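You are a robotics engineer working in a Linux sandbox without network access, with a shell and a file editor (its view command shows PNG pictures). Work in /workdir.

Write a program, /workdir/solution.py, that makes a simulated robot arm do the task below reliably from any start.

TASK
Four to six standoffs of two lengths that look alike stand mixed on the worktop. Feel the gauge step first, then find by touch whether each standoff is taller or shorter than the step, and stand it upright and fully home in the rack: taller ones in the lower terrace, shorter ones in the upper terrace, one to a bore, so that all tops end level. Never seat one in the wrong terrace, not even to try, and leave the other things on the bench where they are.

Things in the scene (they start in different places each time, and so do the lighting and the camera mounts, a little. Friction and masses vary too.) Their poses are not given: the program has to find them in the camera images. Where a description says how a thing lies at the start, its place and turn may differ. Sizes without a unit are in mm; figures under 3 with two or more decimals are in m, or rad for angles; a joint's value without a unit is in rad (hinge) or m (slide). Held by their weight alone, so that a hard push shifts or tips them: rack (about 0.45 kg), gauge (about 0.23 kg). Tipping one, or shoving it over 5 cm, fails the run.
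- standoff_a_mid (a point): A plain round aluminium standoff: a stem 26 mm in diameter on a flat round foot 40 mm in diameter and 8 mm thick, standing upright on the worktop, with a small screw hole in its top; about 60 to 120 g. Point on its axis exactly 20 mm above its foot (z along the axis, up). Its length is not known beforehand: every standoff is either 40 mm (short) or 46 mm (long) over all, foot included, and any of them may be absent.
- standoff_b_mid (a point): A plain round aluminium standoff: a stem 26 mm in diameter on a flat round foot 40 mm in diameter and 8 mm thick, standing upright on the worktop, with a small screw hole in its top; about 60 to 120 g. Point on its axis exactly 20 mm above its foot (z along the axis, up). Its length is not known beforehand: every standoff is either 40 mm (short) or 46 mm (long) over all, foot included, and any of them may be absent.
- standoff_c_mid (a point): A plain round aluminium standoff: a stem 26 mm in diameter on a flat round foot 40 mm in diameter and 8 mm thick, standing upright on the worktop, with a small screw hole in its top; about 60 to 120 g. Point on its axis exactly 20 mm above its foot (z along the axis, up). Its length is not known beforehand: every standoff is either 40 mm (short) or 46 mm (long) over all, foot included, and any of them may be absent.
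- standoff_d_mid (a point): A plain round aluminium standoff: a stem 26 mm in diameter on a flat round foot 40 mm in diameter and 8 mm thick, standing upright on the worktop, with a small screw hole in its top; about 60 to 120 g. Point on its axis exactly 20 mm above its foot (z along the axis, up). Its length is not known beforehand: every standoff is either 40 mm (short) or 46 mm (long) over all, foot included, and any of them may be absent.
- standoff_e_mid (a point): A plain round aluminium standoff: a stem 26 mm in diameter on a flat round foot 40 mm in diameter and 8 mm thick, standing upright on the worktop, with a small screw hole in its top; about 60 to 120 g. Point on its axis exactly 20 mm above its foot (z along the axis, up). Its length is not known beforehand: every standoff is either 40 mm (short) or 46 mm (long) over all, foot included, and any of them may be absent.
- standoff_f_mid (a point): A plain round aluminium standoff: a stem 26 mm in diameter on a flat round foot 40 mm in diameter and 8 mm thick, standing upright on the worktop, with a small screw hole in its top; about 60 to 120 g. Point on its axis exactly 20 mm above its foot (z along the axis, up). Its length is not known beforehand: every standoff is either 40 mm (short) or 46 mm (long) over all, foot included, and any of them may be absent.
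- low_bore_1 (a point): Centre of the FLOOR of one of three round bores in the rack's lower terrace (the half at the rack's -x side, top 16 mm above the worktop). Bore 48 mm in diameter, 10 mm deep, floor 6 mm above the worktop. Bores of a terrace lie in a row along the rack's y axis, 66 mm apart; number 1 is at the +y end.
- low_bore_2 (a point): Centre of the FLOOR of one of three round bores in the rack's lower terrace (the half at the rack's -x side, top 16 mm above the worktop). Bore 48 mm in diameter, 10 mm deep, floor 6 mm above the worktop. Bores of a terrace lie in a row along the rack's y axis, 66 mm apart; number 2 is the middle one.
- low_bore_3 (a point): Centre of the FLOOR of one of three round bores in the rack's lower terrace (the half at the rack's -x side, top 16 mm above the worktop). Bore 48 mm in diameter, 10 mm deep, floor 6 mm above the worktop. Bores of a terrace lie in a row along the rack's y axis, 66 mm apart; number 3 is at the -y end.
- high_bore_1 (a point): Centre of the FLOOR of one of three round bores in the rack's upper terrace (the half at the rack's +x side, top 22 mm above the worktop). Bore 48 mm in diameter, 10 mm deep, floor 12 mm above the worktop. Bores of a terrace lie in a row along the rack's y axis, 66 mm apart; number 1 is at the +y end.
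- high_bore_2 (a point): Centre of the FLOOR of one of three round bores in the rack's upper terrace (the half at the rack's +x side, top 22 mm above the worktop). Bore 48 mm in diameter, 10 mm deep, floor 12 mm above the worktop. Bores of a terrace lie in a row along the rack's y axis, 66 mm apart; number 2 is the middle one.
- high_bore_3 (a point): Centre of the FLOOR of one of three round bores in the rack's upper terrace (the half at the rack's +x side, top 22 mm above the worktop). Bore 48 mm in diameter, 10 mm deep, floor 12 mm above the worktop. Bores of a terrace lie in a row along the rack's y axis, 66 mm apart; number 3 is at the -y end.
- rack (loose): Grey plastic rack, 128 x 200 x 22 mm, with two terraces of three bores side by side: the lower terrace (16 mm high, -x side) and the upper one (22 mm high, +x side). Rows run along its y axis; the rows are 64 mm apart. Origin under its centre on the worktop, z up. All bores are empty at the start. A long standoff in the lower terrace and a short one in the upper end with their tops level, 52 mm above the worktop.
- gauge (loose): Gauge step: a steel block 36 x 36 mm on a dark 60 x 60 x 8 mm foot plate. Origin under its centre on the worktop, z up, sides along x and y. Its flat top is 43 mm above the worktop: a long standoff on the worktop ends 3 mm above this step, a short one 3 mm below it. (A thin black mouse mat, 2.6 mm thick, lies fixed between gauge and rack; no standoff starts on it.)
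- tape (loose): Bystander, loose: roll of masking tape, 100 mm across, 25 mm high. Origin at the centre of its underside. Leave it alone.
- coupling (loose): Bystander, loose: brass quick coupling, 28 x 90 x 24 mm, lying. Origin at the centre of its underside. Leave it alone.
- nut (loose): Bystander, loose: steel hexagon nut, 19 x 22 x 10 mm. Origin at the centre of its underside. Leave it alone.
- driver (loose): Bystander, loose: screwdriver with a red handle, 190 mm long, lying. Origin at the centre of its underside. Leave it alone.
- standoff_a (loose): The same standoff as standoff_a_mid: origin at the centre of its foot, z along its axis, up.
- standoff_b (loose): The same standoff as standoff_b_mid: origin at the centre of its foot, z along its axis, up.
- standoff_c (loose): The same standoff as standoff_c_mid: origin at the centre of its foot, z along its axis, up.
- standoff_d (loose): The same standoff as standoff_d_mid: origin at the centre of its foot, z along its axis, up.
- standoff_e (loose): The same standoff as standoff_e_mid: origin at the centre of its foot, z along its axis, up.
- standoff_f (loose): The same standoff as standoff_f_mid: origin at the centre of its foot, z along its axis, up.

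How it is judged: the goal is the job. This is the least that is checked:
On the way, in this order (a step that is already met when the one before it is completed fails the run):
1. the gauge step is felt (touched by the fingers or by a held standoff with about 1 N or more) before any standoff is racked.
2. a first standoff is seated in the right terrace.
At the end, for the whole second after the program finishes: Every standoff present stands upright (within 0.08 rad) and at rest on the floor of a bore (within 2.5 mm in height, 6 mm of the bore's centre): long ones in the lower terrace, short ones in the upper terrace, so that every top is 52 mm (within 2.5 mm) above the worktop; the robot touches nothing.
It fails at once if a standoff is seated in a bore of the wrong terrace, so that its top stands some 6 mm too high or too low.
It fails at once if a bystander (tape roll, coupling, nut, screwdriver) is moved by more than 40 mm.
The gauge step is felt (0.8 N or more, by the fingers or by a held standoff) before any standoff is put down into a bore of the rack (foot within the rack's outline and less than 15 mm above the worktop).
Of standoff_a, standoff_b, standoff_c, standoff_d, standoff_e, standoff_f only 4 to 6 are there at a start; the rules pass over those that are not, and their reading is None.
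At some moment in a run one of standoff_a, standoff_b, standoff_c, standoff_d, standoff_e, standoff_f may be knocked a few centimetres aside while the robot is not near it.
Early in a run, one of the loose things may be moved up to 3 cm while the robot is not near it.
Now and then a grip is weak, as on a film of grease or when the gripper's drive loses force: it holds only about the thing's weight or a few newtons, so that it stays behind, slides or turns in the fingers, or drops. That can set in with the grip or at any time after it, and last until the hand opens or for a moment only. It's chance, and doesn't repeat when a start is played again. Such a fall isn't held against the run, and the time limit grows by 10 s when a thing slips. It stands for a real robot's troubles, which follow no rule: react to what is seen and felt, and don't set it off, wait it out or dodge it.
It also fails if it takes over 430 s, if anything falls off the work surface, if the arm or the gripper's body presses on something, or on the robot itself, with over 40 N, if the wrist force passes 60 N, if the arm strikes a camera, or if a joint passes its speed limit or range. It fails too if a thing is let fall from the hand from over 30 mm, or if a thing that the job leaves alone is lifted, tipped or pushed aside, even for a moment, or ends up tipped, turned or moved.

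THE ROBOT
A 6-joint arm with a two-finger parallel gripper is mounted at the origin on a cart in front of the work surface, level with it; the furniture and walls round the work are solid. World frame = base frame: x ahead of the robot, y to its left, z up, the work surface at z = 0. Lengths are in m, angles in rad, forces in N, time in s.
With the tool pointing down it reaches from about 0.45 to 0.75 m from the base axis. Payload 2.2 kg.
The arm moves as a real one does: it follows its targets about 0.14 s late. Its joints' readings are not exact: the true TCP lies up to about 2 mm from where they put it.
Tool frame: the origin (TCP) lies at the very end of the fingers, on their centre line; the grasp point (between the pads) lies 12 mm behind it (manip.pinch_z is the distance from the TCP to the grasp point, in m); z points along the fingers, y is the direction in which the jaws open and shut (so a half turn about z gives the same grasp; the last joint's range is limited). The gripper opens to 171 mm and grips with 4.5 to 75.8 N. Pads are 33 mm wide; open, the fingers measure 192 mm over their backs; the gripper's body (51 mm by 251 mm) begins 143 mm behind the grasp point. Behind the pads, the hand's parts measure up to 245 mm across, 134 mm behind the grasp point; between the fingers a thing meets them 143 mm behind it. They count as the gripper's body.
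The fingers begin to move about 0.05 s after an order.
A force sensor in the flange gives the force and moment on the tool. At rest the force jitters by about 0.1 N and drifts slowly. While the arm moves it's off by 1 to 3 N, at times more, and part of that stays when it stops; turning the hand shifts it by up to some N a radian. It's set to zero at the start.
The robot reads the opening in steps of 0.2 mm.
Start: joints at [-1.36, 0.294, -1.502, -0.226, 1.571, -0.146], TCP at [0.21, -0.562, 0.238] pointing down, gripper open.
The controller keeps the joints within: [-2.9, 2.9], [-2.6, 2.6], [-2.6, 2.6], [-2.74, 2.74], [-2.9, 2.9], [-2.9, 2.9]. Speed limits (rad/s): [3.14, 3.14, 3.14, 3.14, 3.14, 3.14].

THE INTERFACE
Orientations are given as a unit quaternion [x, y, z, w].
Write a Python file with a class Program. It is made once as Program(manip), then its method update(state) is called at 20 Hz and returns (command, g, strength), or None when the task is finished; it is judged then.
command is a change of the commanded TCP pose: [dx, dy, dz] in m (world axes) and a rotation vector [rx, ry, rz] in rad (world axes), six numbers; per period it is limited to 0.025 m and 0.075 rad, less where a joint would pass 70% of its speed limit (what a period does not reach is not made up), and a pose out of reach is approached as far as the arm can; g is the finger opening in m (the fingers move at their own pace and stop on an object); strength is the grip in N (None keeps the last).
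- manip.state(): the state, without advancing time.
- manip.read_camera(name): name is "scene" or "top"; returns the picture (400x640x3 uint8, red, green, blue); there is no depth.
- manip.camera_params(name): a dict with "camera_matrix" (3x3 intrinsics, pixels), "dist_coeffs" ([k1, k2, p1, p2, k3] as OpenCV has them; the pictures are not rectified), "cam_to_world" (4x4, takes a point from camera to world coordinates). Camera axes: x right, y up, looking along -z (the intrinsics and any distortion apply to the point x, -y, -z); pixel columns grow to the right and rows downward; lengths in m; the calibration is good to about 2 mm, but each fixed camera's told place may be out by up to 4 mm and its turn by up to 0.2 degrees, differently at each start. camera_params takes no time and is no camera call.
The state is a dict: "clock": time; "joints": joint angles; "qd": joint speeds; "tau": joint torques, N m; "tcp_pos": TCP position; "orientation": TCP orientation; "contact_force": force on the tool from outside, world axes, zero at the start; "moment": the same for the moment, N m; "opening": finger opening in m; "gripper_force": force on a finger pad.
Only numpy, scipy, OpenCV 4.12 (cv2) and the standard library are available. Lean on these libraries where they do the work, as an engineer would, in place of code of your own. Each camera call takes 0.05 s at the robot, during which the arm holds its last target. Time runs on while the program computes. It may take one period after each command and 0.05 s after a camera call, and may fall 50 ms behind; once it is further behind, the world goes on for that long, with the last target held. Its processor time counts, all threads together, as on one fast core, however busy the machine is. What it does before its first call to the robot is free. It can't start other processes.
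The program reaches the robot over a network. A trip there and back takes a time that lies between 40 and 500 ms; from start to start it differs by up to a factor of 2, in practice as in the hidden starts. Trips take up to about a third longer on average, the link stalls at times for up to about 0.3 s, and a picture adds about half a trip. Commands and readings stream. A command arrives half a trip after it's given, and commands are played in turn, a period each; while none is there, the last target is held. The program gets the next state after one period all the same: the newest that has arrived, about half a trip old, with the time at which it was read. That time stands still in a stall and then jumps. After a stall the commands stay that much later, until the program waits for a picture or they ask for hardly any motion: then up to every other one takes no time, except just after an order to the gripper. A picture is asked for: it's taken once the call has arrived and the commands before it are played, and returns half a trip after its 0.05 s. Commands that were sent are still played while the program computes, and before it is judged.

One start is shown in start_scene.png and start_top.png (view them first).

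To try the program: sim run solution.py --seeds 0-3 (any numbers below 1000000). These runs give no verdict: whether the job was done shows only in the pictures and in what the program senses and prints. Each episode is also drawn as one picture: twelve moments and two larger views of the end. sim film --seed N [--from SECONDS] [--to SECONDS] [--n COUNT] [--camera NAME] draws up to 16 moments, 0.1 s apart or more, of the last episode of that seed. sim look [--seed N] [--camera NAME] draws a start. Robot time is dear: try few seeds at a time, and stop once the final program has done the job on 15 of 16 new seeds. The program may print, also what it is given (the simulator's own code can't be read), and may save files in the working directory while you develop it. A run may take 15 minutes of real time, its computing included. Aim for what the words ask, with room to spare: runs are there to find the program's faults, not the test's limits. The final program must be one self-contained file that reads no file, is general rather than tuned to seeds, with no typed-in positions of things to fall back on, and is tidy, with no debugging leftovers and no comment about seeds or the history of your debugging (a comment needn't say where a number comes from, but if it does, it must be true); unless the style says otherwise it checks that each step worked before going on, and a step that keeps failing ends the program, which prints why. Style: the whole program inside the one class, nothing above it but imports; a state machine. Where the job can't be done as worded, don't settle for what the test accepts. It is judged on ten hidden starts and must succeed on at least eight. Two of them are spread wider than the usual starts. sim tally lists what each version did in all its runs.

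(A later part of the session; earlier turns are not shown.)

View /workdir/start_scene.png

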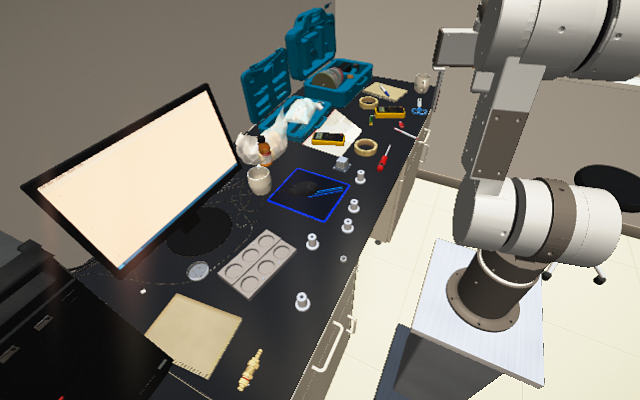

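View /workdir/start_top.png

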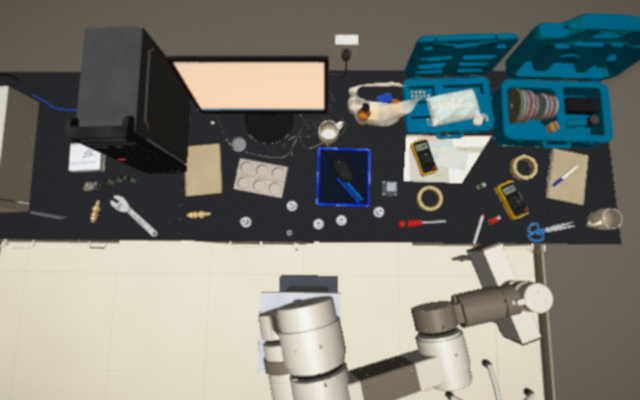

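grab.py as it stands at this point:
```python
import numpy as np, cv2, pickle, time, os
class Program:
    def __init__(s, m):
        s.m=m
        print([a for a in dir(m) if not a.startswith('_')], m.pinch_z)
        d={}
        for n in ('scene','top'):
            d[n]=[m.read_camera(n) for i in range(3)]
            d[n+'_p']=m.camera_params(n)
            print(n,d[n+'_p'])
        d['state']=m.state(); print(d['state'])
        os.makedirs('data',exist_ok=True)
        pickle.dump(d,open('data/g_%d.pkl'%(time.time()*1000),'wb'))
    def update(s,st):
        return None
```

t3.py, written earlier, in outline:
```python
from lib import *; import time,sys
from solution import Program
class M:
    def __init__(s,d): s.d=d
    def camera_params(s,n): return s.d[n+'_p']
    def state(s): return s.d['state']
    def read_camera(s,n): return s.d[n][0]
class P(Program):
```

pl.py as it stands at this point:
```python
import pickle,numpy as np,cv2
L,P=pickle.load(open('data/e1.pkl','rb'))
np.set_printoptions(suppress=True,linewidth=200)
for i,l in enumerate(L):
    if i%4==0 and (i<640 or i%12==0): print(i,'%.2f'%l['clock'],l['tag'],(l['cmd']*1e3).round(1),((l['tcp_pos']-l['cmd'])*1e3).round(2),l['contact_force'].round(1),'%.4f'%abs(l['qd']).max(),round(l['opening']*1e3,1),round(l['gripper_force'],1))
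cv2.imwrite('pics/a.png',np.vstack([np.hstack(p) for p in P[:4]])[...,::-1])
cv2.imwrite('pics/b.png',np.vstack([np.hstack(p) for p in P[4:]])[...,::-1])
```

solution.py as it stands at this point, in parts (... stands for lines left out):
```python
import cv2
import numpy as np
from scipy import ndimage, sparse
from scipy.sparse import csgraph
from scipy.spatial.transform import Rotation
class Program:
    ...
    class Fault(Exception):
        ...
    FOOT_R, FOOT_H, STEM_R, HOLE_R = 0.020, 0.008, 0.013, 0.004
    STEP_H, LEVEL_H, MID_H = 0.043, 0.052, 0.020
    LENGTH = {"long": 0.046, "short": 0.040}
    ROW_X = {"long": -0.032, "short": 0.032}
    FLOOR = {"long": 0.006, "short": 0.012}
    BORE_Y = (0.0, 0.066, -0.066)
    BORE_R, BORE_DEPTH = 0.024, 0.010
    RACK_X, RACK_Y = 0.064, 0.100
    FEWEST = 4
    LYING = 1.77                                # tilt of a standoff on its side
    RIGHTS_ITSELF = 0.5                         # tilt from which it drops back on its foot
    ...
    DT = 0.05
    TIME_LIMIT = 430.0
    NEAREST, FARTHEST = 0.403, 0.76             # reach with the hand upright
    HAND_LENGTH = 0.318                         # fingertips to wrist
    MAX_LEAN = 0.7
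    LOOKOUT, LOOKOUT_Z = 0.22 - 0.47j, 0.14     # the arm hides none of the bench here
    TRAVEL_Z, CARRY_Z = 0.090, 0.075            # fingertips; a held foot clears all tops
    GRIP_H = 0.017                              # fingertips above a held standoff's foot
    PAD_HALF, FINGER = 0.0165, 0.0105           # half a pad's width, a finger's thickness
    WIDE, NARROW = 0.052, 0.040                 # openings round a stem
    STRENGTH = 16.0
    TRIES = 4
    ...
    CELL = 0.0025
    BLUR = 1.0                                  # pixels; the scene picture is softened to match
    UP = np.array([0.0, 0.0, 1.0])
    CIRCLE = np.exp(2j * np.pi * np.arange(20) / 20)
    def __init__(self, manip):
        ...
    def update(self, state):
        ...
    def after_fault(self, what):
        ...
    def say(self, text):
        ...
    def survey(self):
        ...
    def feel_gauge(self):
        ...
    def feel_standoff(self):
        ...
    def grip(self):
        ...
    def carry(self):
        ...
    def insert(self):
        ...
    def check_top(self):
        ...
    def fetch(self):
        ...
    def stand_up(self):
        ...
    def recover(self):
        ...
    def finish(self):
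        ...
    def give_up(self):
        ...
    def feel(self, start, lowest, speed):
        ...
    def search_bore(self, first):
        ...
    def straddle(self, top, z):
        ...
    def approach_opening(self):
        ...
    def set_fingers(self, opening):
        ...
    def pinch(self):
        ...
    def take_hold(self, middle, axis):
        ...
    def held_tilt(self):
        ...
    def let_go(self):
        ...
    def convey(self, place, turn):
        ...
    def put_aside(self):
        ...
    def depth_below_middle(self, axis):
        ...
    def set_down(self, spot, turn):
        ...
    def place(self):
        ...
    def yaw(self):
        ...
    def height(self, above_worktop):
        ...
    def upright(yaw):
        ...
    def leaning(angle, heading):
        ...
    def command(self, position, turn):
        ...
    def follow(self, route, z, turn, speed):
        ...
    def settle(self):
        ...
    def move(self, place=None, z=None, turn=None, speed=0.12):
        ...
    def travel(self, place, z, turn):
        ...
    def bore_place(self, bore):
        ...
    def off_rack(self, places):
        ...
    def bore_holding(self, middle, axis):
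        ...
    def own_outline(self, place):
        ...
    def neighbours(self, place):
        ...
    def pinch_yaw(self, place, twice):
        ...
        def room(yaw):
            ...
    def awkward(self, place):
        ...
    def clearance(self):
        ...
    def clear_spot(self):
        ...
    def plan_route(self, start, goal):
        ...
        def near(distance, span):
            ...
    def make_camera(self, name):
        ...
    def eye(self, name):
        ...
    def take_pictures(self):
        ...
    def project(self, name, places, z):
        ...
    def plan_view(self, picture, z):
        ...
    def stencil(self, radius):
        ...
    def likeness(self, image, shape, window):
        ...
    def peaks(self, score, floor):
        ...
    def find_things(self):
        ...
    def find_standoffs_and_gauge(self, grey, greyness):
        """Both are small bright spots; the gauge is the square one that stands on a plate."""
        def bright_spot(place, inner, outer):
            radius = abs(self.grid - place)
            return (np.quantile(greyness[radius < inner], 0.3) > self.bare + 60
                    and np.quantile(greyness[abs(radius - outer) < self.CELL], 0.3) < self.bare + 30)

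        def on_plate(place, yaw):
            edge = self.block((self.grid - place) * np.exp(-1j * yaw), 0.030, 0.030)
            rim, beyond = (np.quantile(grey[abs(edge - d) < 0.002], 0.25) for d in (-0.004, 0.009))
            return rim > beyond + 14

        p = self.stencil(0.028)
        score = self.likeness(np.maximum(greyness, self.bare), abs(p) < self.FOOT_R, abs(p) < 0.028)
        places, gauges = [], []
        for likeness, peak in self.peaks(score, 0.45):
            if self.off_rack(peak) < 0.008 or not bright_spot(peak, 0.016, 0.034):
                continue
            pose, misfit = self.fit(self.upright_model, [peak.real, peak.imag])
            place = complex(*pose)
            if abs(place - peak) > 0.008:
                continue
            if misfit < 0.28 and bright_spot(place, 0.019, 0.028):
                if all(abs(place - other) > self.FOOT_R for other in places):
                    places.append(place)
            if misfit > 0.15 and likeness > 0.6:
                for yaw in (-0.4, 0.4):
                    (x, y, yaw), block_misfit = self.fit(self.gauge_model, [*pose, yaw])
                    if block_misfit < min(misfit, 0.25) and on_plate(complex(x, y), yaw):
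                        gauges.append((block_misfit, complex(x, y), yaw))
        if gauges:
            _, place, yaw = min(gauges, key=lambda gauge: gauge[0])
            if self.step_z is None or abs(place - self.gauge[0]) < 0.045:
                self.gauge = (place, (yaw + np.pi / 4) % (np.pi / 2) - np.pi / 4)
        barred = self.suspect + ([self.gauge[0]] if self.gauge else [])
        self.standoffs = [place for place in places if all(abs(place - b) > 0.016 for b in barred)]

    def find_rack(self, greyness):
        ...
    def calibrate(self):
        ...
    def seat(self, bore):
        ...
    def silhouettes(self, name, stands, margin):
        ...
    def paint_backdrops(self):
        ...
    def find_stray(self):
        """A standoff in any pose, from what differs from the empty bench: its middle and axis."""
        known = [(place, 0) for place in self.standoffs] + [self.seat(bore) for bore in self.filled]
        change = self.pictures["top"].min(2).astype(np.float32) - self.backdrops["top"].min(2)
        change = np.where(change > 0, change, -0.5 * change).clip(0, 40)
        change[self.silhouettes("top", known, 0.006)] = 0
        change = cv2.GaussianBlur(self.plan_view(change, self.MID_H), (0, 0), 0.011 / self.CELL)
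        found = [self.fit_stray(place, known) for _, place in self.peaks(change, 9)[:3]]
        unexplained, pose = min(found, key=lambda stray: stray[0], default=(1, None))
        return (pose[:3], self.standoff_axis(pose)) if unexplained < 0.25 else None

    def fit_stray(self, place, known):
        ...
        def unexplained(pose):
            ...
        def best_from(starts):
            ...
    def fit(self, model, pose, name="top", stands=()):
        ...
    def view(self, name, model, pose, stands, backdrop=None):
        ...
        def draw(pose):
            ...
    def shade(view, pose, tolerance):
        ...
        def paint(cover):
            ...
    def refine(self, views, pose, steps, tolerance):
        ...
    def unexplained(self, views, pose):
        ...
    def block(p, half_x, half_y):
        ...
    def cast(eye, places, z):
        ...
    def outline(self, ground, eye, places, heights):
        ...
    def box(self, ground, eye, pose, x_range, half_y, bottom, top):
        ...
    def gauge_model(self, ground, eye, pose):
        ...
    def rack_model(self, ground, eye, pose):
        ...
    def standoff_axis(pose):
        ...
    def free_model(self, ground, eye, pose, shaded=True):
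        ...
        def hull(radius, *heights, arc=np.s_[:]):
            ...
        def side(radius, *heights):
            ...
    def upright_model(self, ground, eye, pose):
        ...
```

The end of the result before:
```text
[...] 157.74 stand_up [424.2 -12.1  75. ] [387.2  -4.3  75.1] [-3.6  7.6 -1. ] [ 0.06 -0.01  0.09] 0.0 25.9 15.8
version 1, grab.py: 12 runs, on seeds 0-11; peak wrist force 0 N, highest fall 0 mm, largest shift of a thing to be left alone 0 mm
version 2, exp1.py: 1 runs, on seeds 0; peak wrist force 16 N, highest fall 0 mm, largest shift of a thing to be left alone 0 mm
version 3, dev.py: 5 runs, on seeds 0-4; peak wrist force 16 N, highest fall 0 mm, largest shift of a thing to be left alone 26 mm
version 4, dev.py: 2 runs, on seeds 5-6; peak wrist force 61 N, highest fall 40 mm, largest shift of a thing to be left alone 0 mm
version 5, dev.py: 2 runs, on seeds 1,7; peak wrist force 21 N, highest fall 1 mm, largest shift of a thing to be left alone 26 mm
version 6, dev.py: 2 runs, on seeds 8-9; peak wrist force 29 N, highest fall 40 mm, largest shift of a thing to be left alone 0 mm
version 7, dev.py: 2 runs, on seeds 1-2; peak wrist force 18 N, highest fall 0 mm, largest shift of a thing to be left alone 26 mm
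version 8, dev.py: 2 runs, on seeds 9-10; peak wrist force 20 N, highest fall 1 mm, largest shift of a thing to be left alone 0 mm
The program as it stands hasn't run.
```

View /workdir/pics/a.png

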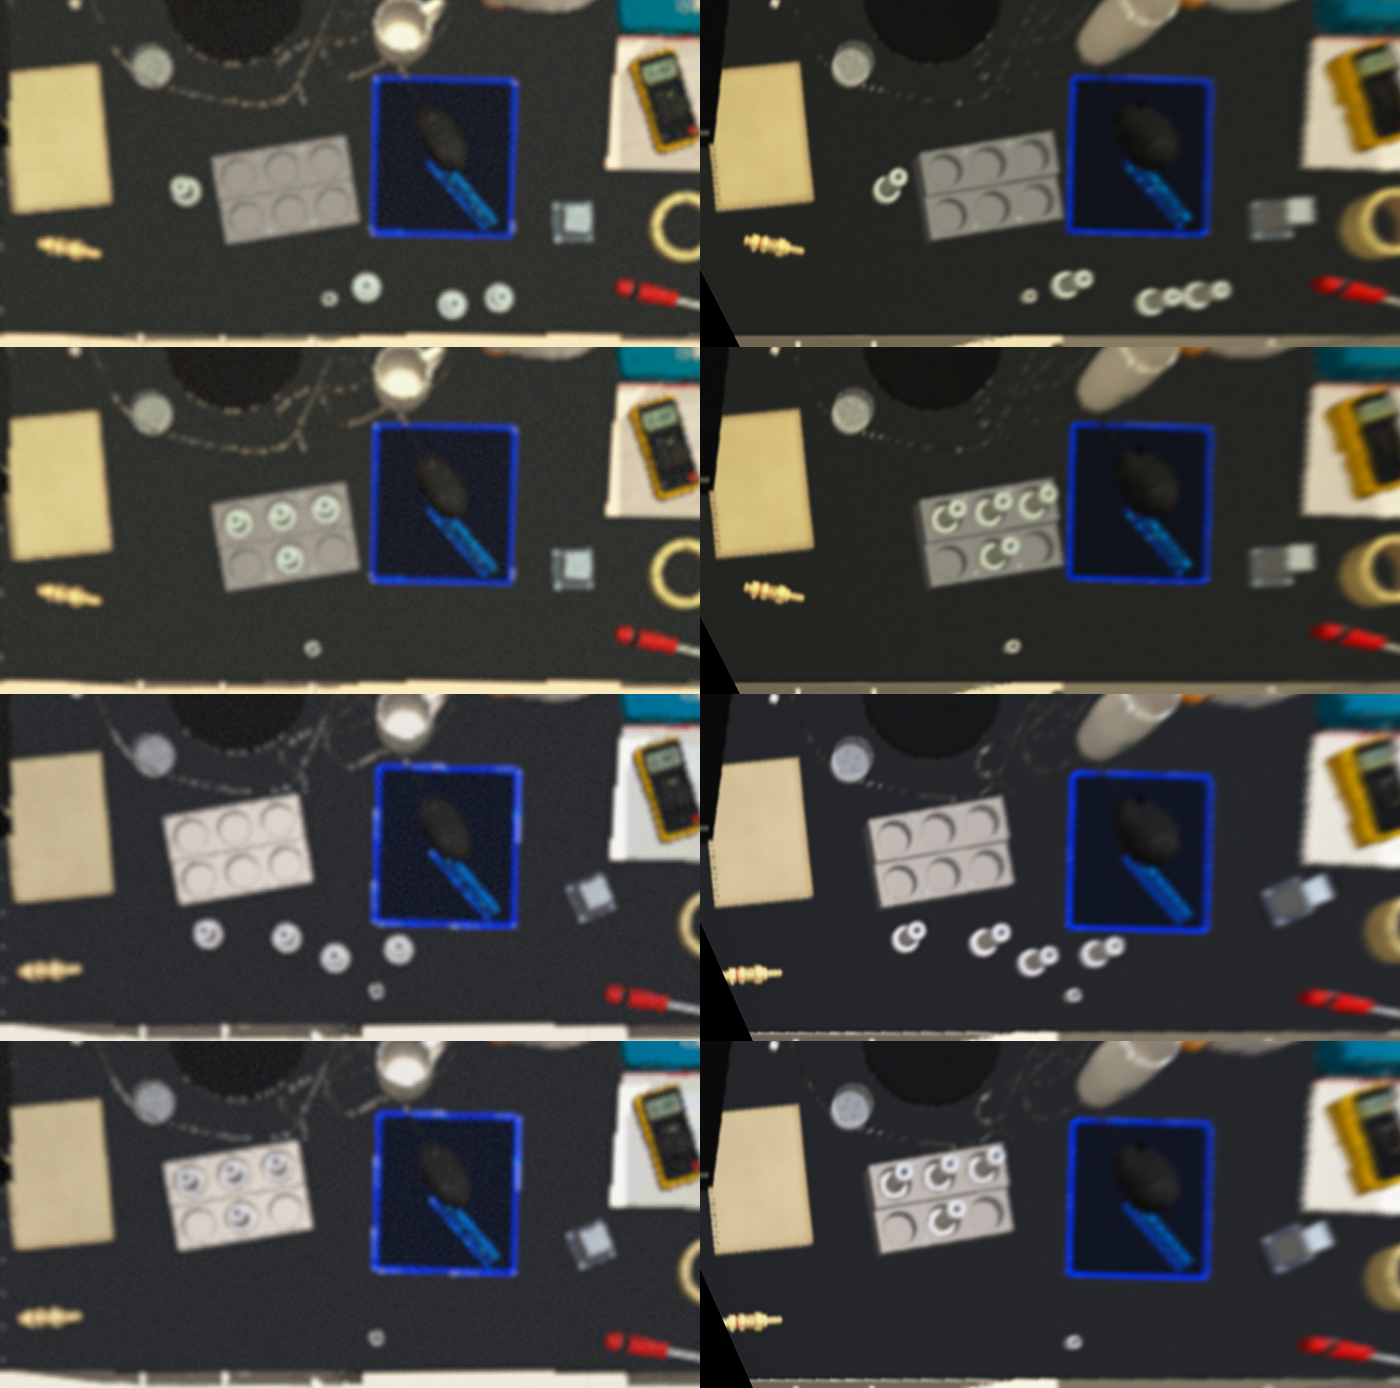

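```bash
cd /workdir; python3 - <<'E'
s=open('solution.py').read()
def rep(a,b):
    global s
    assert s.count(a)==1,(s.count(a),a); s=s.replace(a,b)
rep('''        change = self.pictures["top"].min(2).astype(np.float32) - self.backdrops["top"].min(2)
        change = np.where(change > 0, change, -0.5 * change).clip(0, 40)
''','''        change = cv2.absdiff(self.pictures["top"], self.backdrops["top"]).max(2).clip(0, 40)
''')
rep('self.peaks(change, 9)[:3]','self.peaks(change, 7)[:3]')
rep('bright_spot(peak, 0.016, 0.034)','bright_spot(peak, 0.015, 0.05)')
open('solution.py','w').write(s)
E
sed -i 's/range(3)/range(1)/' grab.py; sim run grab.py --seeds 100-119 | grep -c "ran"
cat > t8.py <<'E'
from t3 import *
from multiprocessing import Pool
D=load()
def one(i):
    d=D[i]; p=P(M(d)); p.dbg=[]; p.take_pictures(); t=time.process_time(); p.find_things(); t=time.process_time()-t
    acc=[r[2] for r in p.dbg if r[0]=='uprt' and any(abs(complex(*r[1])-q)<1e-6 for q in p.standoffs)]
    rej=[(round(float(r[2]),2),r[1].round(2).tolist()) for r in p.dbg if r[0]=='uprt' and r[2]<.33 and not any(abs(complex(*r[1])-q)<.02 for q in p.standoffs+[p.gauge[0]])]
    print(i,len(p.standoffs),'%.1fs'%t,'max acc %.2f'%max(acc),'rack %.2f flip %.2f/%.2f yaw %.2f'%(p.dbg[0][2],p.dbg[1][2],p.dbg[2][2],p.rack[1]),'gauge',np.round(p.gauge[0],2),'%.2f'%min(r[2] for r in p.dbg if r[0]=='gaut'),'rmin %.3f'%min(map(abs,p.standoffs)),sum(map(p.awkward,p.standoffs)),rej)
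    im=ortho(p.pictures['top'],d['top_p'],.008,.003,(.78,.3),(.55,-.55)).copy(); px=lambda c:(int((.55-c.imag)/.003),int((.78-c.real)/.003))
    for q in p.standoffs: cv2.circle(im,px(q),9,(0,255,0),1)
    cv2.circle(im,px(p.gauge[0]),13,(255,0,255),1)
    for y in p.BORE_Y: cv2.circle(im,px(p.bore_place(('long',y))),3,(255,0,0),-1)
    return im
ims=Pool(4).map(one,range(12,len(D)))
cv2.imwrite('pics/a.png',np.vstack([np.hstack(ims[i:i+4]) for i in range(0,len(ims),4)])[...,::-1])
E
OMP_NUM_THREADS=1 OPENBLAS_NUM_THREADS=1 python3 t8.py
cat > t9.py <<'E'
from t3 import *
d=load()[0]
for f in sys.argv[1:]:
    r=run(f); d=dict(d,**{n+'_p':r['params'][n] for n in r['params']}); p=P(M(d)); p.dbg=[]
    p.pictures=r['pics'][1][1]; p.find_things(); p.paint_backdrops(); t,pic,sh,fl=r['pics'][-1]; p.pictures=pic
    ch=cv2.absdiff(pic['scene'],p.backdrops['scene']).max(2)
    print(f,[(int((k,y) in fl),round(ch[p.silhouettes('scene',[p.seat((k,y))],0)].mean())) for k in p.ROW_X for y in p.BORE_Y])
r=run('data/r_1799224843135')
for t,pic,sh,fl in r['pics']:
    o=ortho(pic['top'],r['params']['top'],.008,.001,(.45,.35),(.08,-.08)).min(2).astype(np.float32)
    k=cv2.GaussianBlur(o,(0,0),6)-cv2.GaussianBlur(o,(0,0),14); k[:, 65:]*=(t<50); k[:,:40]=0; k[75:]=0; k[:,95:]=0; i=np.unravel_index(k.argmax(),k.shape)
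    near=min([abs(complex(*l['tcp_pos'][:2])-(.4+.01j)) for l in r['log'] if l['clock']<t and l['tcp_pos'][2]<.06]+[9])
    print('t %.0f nut at'%t,450-i[0],80-i[1],' closest low approach of the fingertips so far %.0f mm'%(near*1e3))
E
python3 t9.py data/r_1799224843135 data/r_1799224843239 data/r_1799225011891 data/r_1799225011888 data/r_1799222993569.pkl data/r_1799223171977.pkl
```

View /workdir/pics/a.png

```text
20
16 6 1.1s max acc 0.09 rack 0.07 flip 0.05/0.19 yaw 0.12 gauge (0.55-0.4j) 0.10 rmin 0.417 0 [(0.31, [0.63, -0.44])]
17 5 1.2s max acc 0.09 rack 0.07 flip 0.07/0.20 yaw -0.10 gauge (0.54-0.42j) 0.12 rmin 0.435 0 [(0.24, [0.31, -0.59])]
24 5 1.1s max acc 0.10 rack 0.07 flip 0.15/0.24 yaw -0.29 gauge (0.57-0.34j) 0.09 rmin 0.464 0 [(0.26, [0.65, -0.44])]
25 4 1.0s max acc 0.11 rack 0.06 flip 0.07/0.20 yaw -0.01 gauge (0.51-0.39j) 0.10 rmin 0.431 0 [(0.24, [0.64, -0.45])]
18 4 1.2s max acc 0.11 rack 0.06 flip 0.06/0.18 yaw -0.27 gauge (0.47-0.33j) 0.09 rmin 0.426 0 []
19 5 1.3s max acc 0.12 rack 0.07 flip 0.08/0.20 yaw -0.00 gauge (0.54-0.38j) 0.10 rmin 0.450 0 []
26 6 1.1s max acc 0.09 rack 0.07 flip 0.07/0.21 yaw -0.05 gauge (0.58-0.37j) 0.11 rmin 0.437 0 [(0.32, [0.64, -0.44])]
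27 5 1.2s max acc 0.09 rack 0.07 flip 0.09/0.24 yaw -0.27 gauge (0.49-0.44j) 0.11 rmin 0.426 0 []
14 5 1.0s max acc 0.12 rack 0.07 flip 0.06/0.21 yaw -0.08 gauge (0.53-0.44j) 0.10 rmin 0.428 0 [(0.29, [0.63, -0.44])]
15 5 1.0s max acc 0.09 rack 0.07 flip 0.06/0.19 yaw -0.12 gauge (0.54-0.37j) 0.11 rmin 0.441 0 []
20 4 0.9s max acc 0.10 rack 0.06 flip 0.08/0.19 yaw -0.21 gauge (0.44-0.38j) 0.11 rmin 0.422 0 []
21 4 0.9s max acc 0.12 rack 0.07 flip 0.07/0.20 yaw -0.14 gauge (0.47-0.44j) 0.11 rmin 0.456 0 []
28 4 1.0s max acc 0.07 rack 0.08 flip 0.06/0.20 yaw 0.14 gauge (0.57-0.36j) 0.11 rmin 0.429 1 []
29 5 1.0s max acc 0.10 rack 0.07 flip 0.07/0.19 yaw -0.19 gauge (0.52-0.4j) 0.10 rmin 0.426 1 []
12 5 1.2s max acc 0.08 rack 0.07 flip 0.08/0.22 yaw -0.29 gauge (0.55-0.34j) 0.12 rmin 0.418 0 []
13 4 1.1s max acc 0.10 rack 0.06 flip 0.06/0.21 yaw -0.02 gauge (0.52-0.41j) 0.10 rmin 0.435 0 [(0.3, [0.63, -0.43])]
22 5 1.1s max acc 0.11 rack 0.09 flip 0.10/0.20 yaw -0.25 gauge (0.53-0.37j) 0.09 rmin 0.421 0 []
23 6 1.0s max acc 0.11 rack 0.07 flip 0.08/0.20 yaw -0.05 gauge (0.54-0.36j) 0.10 rmin 0.420 0 []
30 5 1.0s max acc 0.10 rack 0.06 flip 0.05/0.17 yaw 0.21 gauge (0.55-0.39j) 0.10 rmin 0.421 0 []
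31 4 1.1s max acc 0.12 rack 0.08 flip 0.06/0.20 yaw -0.27 gauge (0.59-0.32j) 0.11 rmin 0.480 1 [(0.26, [0.64, -0.44])]
data/r_1799224843135 [(1, 34), (0, 0), (0, 1), (1, 34), (1, 35), (1, 34)]
data/r_1799224843239 [(1, 49), (1, 50), (1, 48), (1, 45), (1, 46), (1, 43)]
data/r_1799225011891 [(1, 38), (0, 4), (0, 2), (1, 35), (1, 37), (1, 32)]
data/r_1799225011888 [(1, 39), (1, 42), (0, 2), (1, 38), (1, 40), (1, 36)]
data/r_1799222993569.pkl [(1, 56), (1, 59), (1, 56), (1, 55), (1, 56), (1, 52)]
data/r_1799223171977.pkl [(1, 41), (1, 43), (1, 42), (1, 41), (1, 43), (1, 40)]
t 4 nut at 403 5  closest low approach of the fingertips so far 9000 mm
t 14 nut at 403 6  closest low approach of the fingertips so far 386 mm
t 35 nut at 403 6  closest low approach of the fingertips so far 267 mm
t 70 nut at 400 35  closest low approach of the fingertips so far 141 mm
t 107 nut at 400 35  closest low approach of the fingertips so far 141 mm
t 142 nut at 400 35  closest low approach of the fingertips so far 141 mm
t 169 nut at 399 32  closest low approach of the fingertips so far 19 mm
t 206 nut at 399 32  closest low approach of the fingertips so far 19 mm
```

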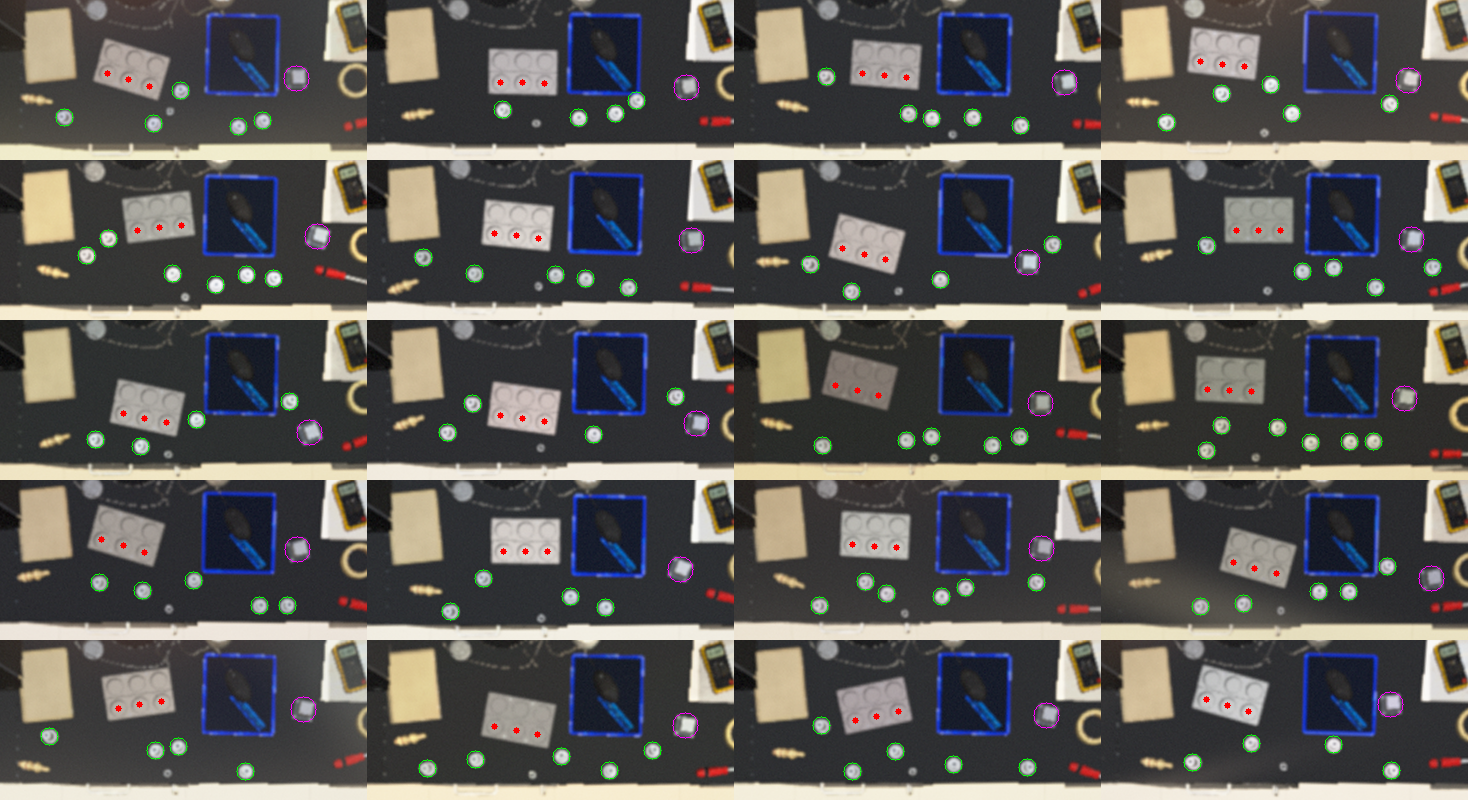

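```bash
cd /workdir; cat > t10.py <<'E'
from t3 import *
D=load(); ims=[]
for i in (27,28,29,31):
    d=D[i]; p=P(M(d)); p.dbg=[]; p.take_pictures(); p.find_things()
    v=p.plan_view(p.pictures['top'],.008); print(i,np.round(np.unique(p.bare)[[0,-1]]),[(np.round(q,2),round(p.pinch_yaw(q,True)[1]*1e3,1)) for q in p.standoffs])
    m=np.dstack([p.solid*255,p.clutter*160,p.clutter*160]); ims.append(np.hstack([(v*1.5).clip(0,255),m])[::-1,::-1])
cv2.imwrite('pics/a.png',np.vstack(ims).astype(np.uint8)[...,::-1])
E
python3 t10.py
```

View /workdir/pics/a.png

```text
27 [55. 55.] [(np.complex128(0.45-0.19j), np.float64(10.0)), (np.complex128(0.45-0.1j), np.float64(10.0)), (np.complex128(0.52-0.31j), np.float64(10.0)), (np.complex128(0.41+0.12j), np.float64(10.0)), (np.complex128(0.4+0.25j), np.float64(10.0))]
28 [59. 59.] [(np.complex128(0.46+0.02j), np.float64(10.0)), (np.complex128(0.39-0.19j), np.float64(-2.6)), (np.complex128(0.45+0.08j), np.float64(10.0)), (np.complex128(0.49+0.4j), np.float64(10.0))]
29 [50. 50.] [(np.complex128(0.39-0.18j), np.float64(0.7)), (np.complex128(0.42+0.22j), np.float64(10.0)), (np.complex128(0.43-0.03j), np.float64(10.0)), (np.complex128(0.45-0.31j), np.float64(10.0)), (np.complex128(0.39+0.37j), np.float64(5.9))]
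31 [49. 49.] [(np.complex128(0.47-0.15j), np.float64(10.0)), (np.complex128(0.47+0.1j), np.float64(10.0)), (np.complex128(0.39-0.32j), np.float64(-2.9)), (np.complex128(0.41+0.27j), np.float64(10.0))]
```

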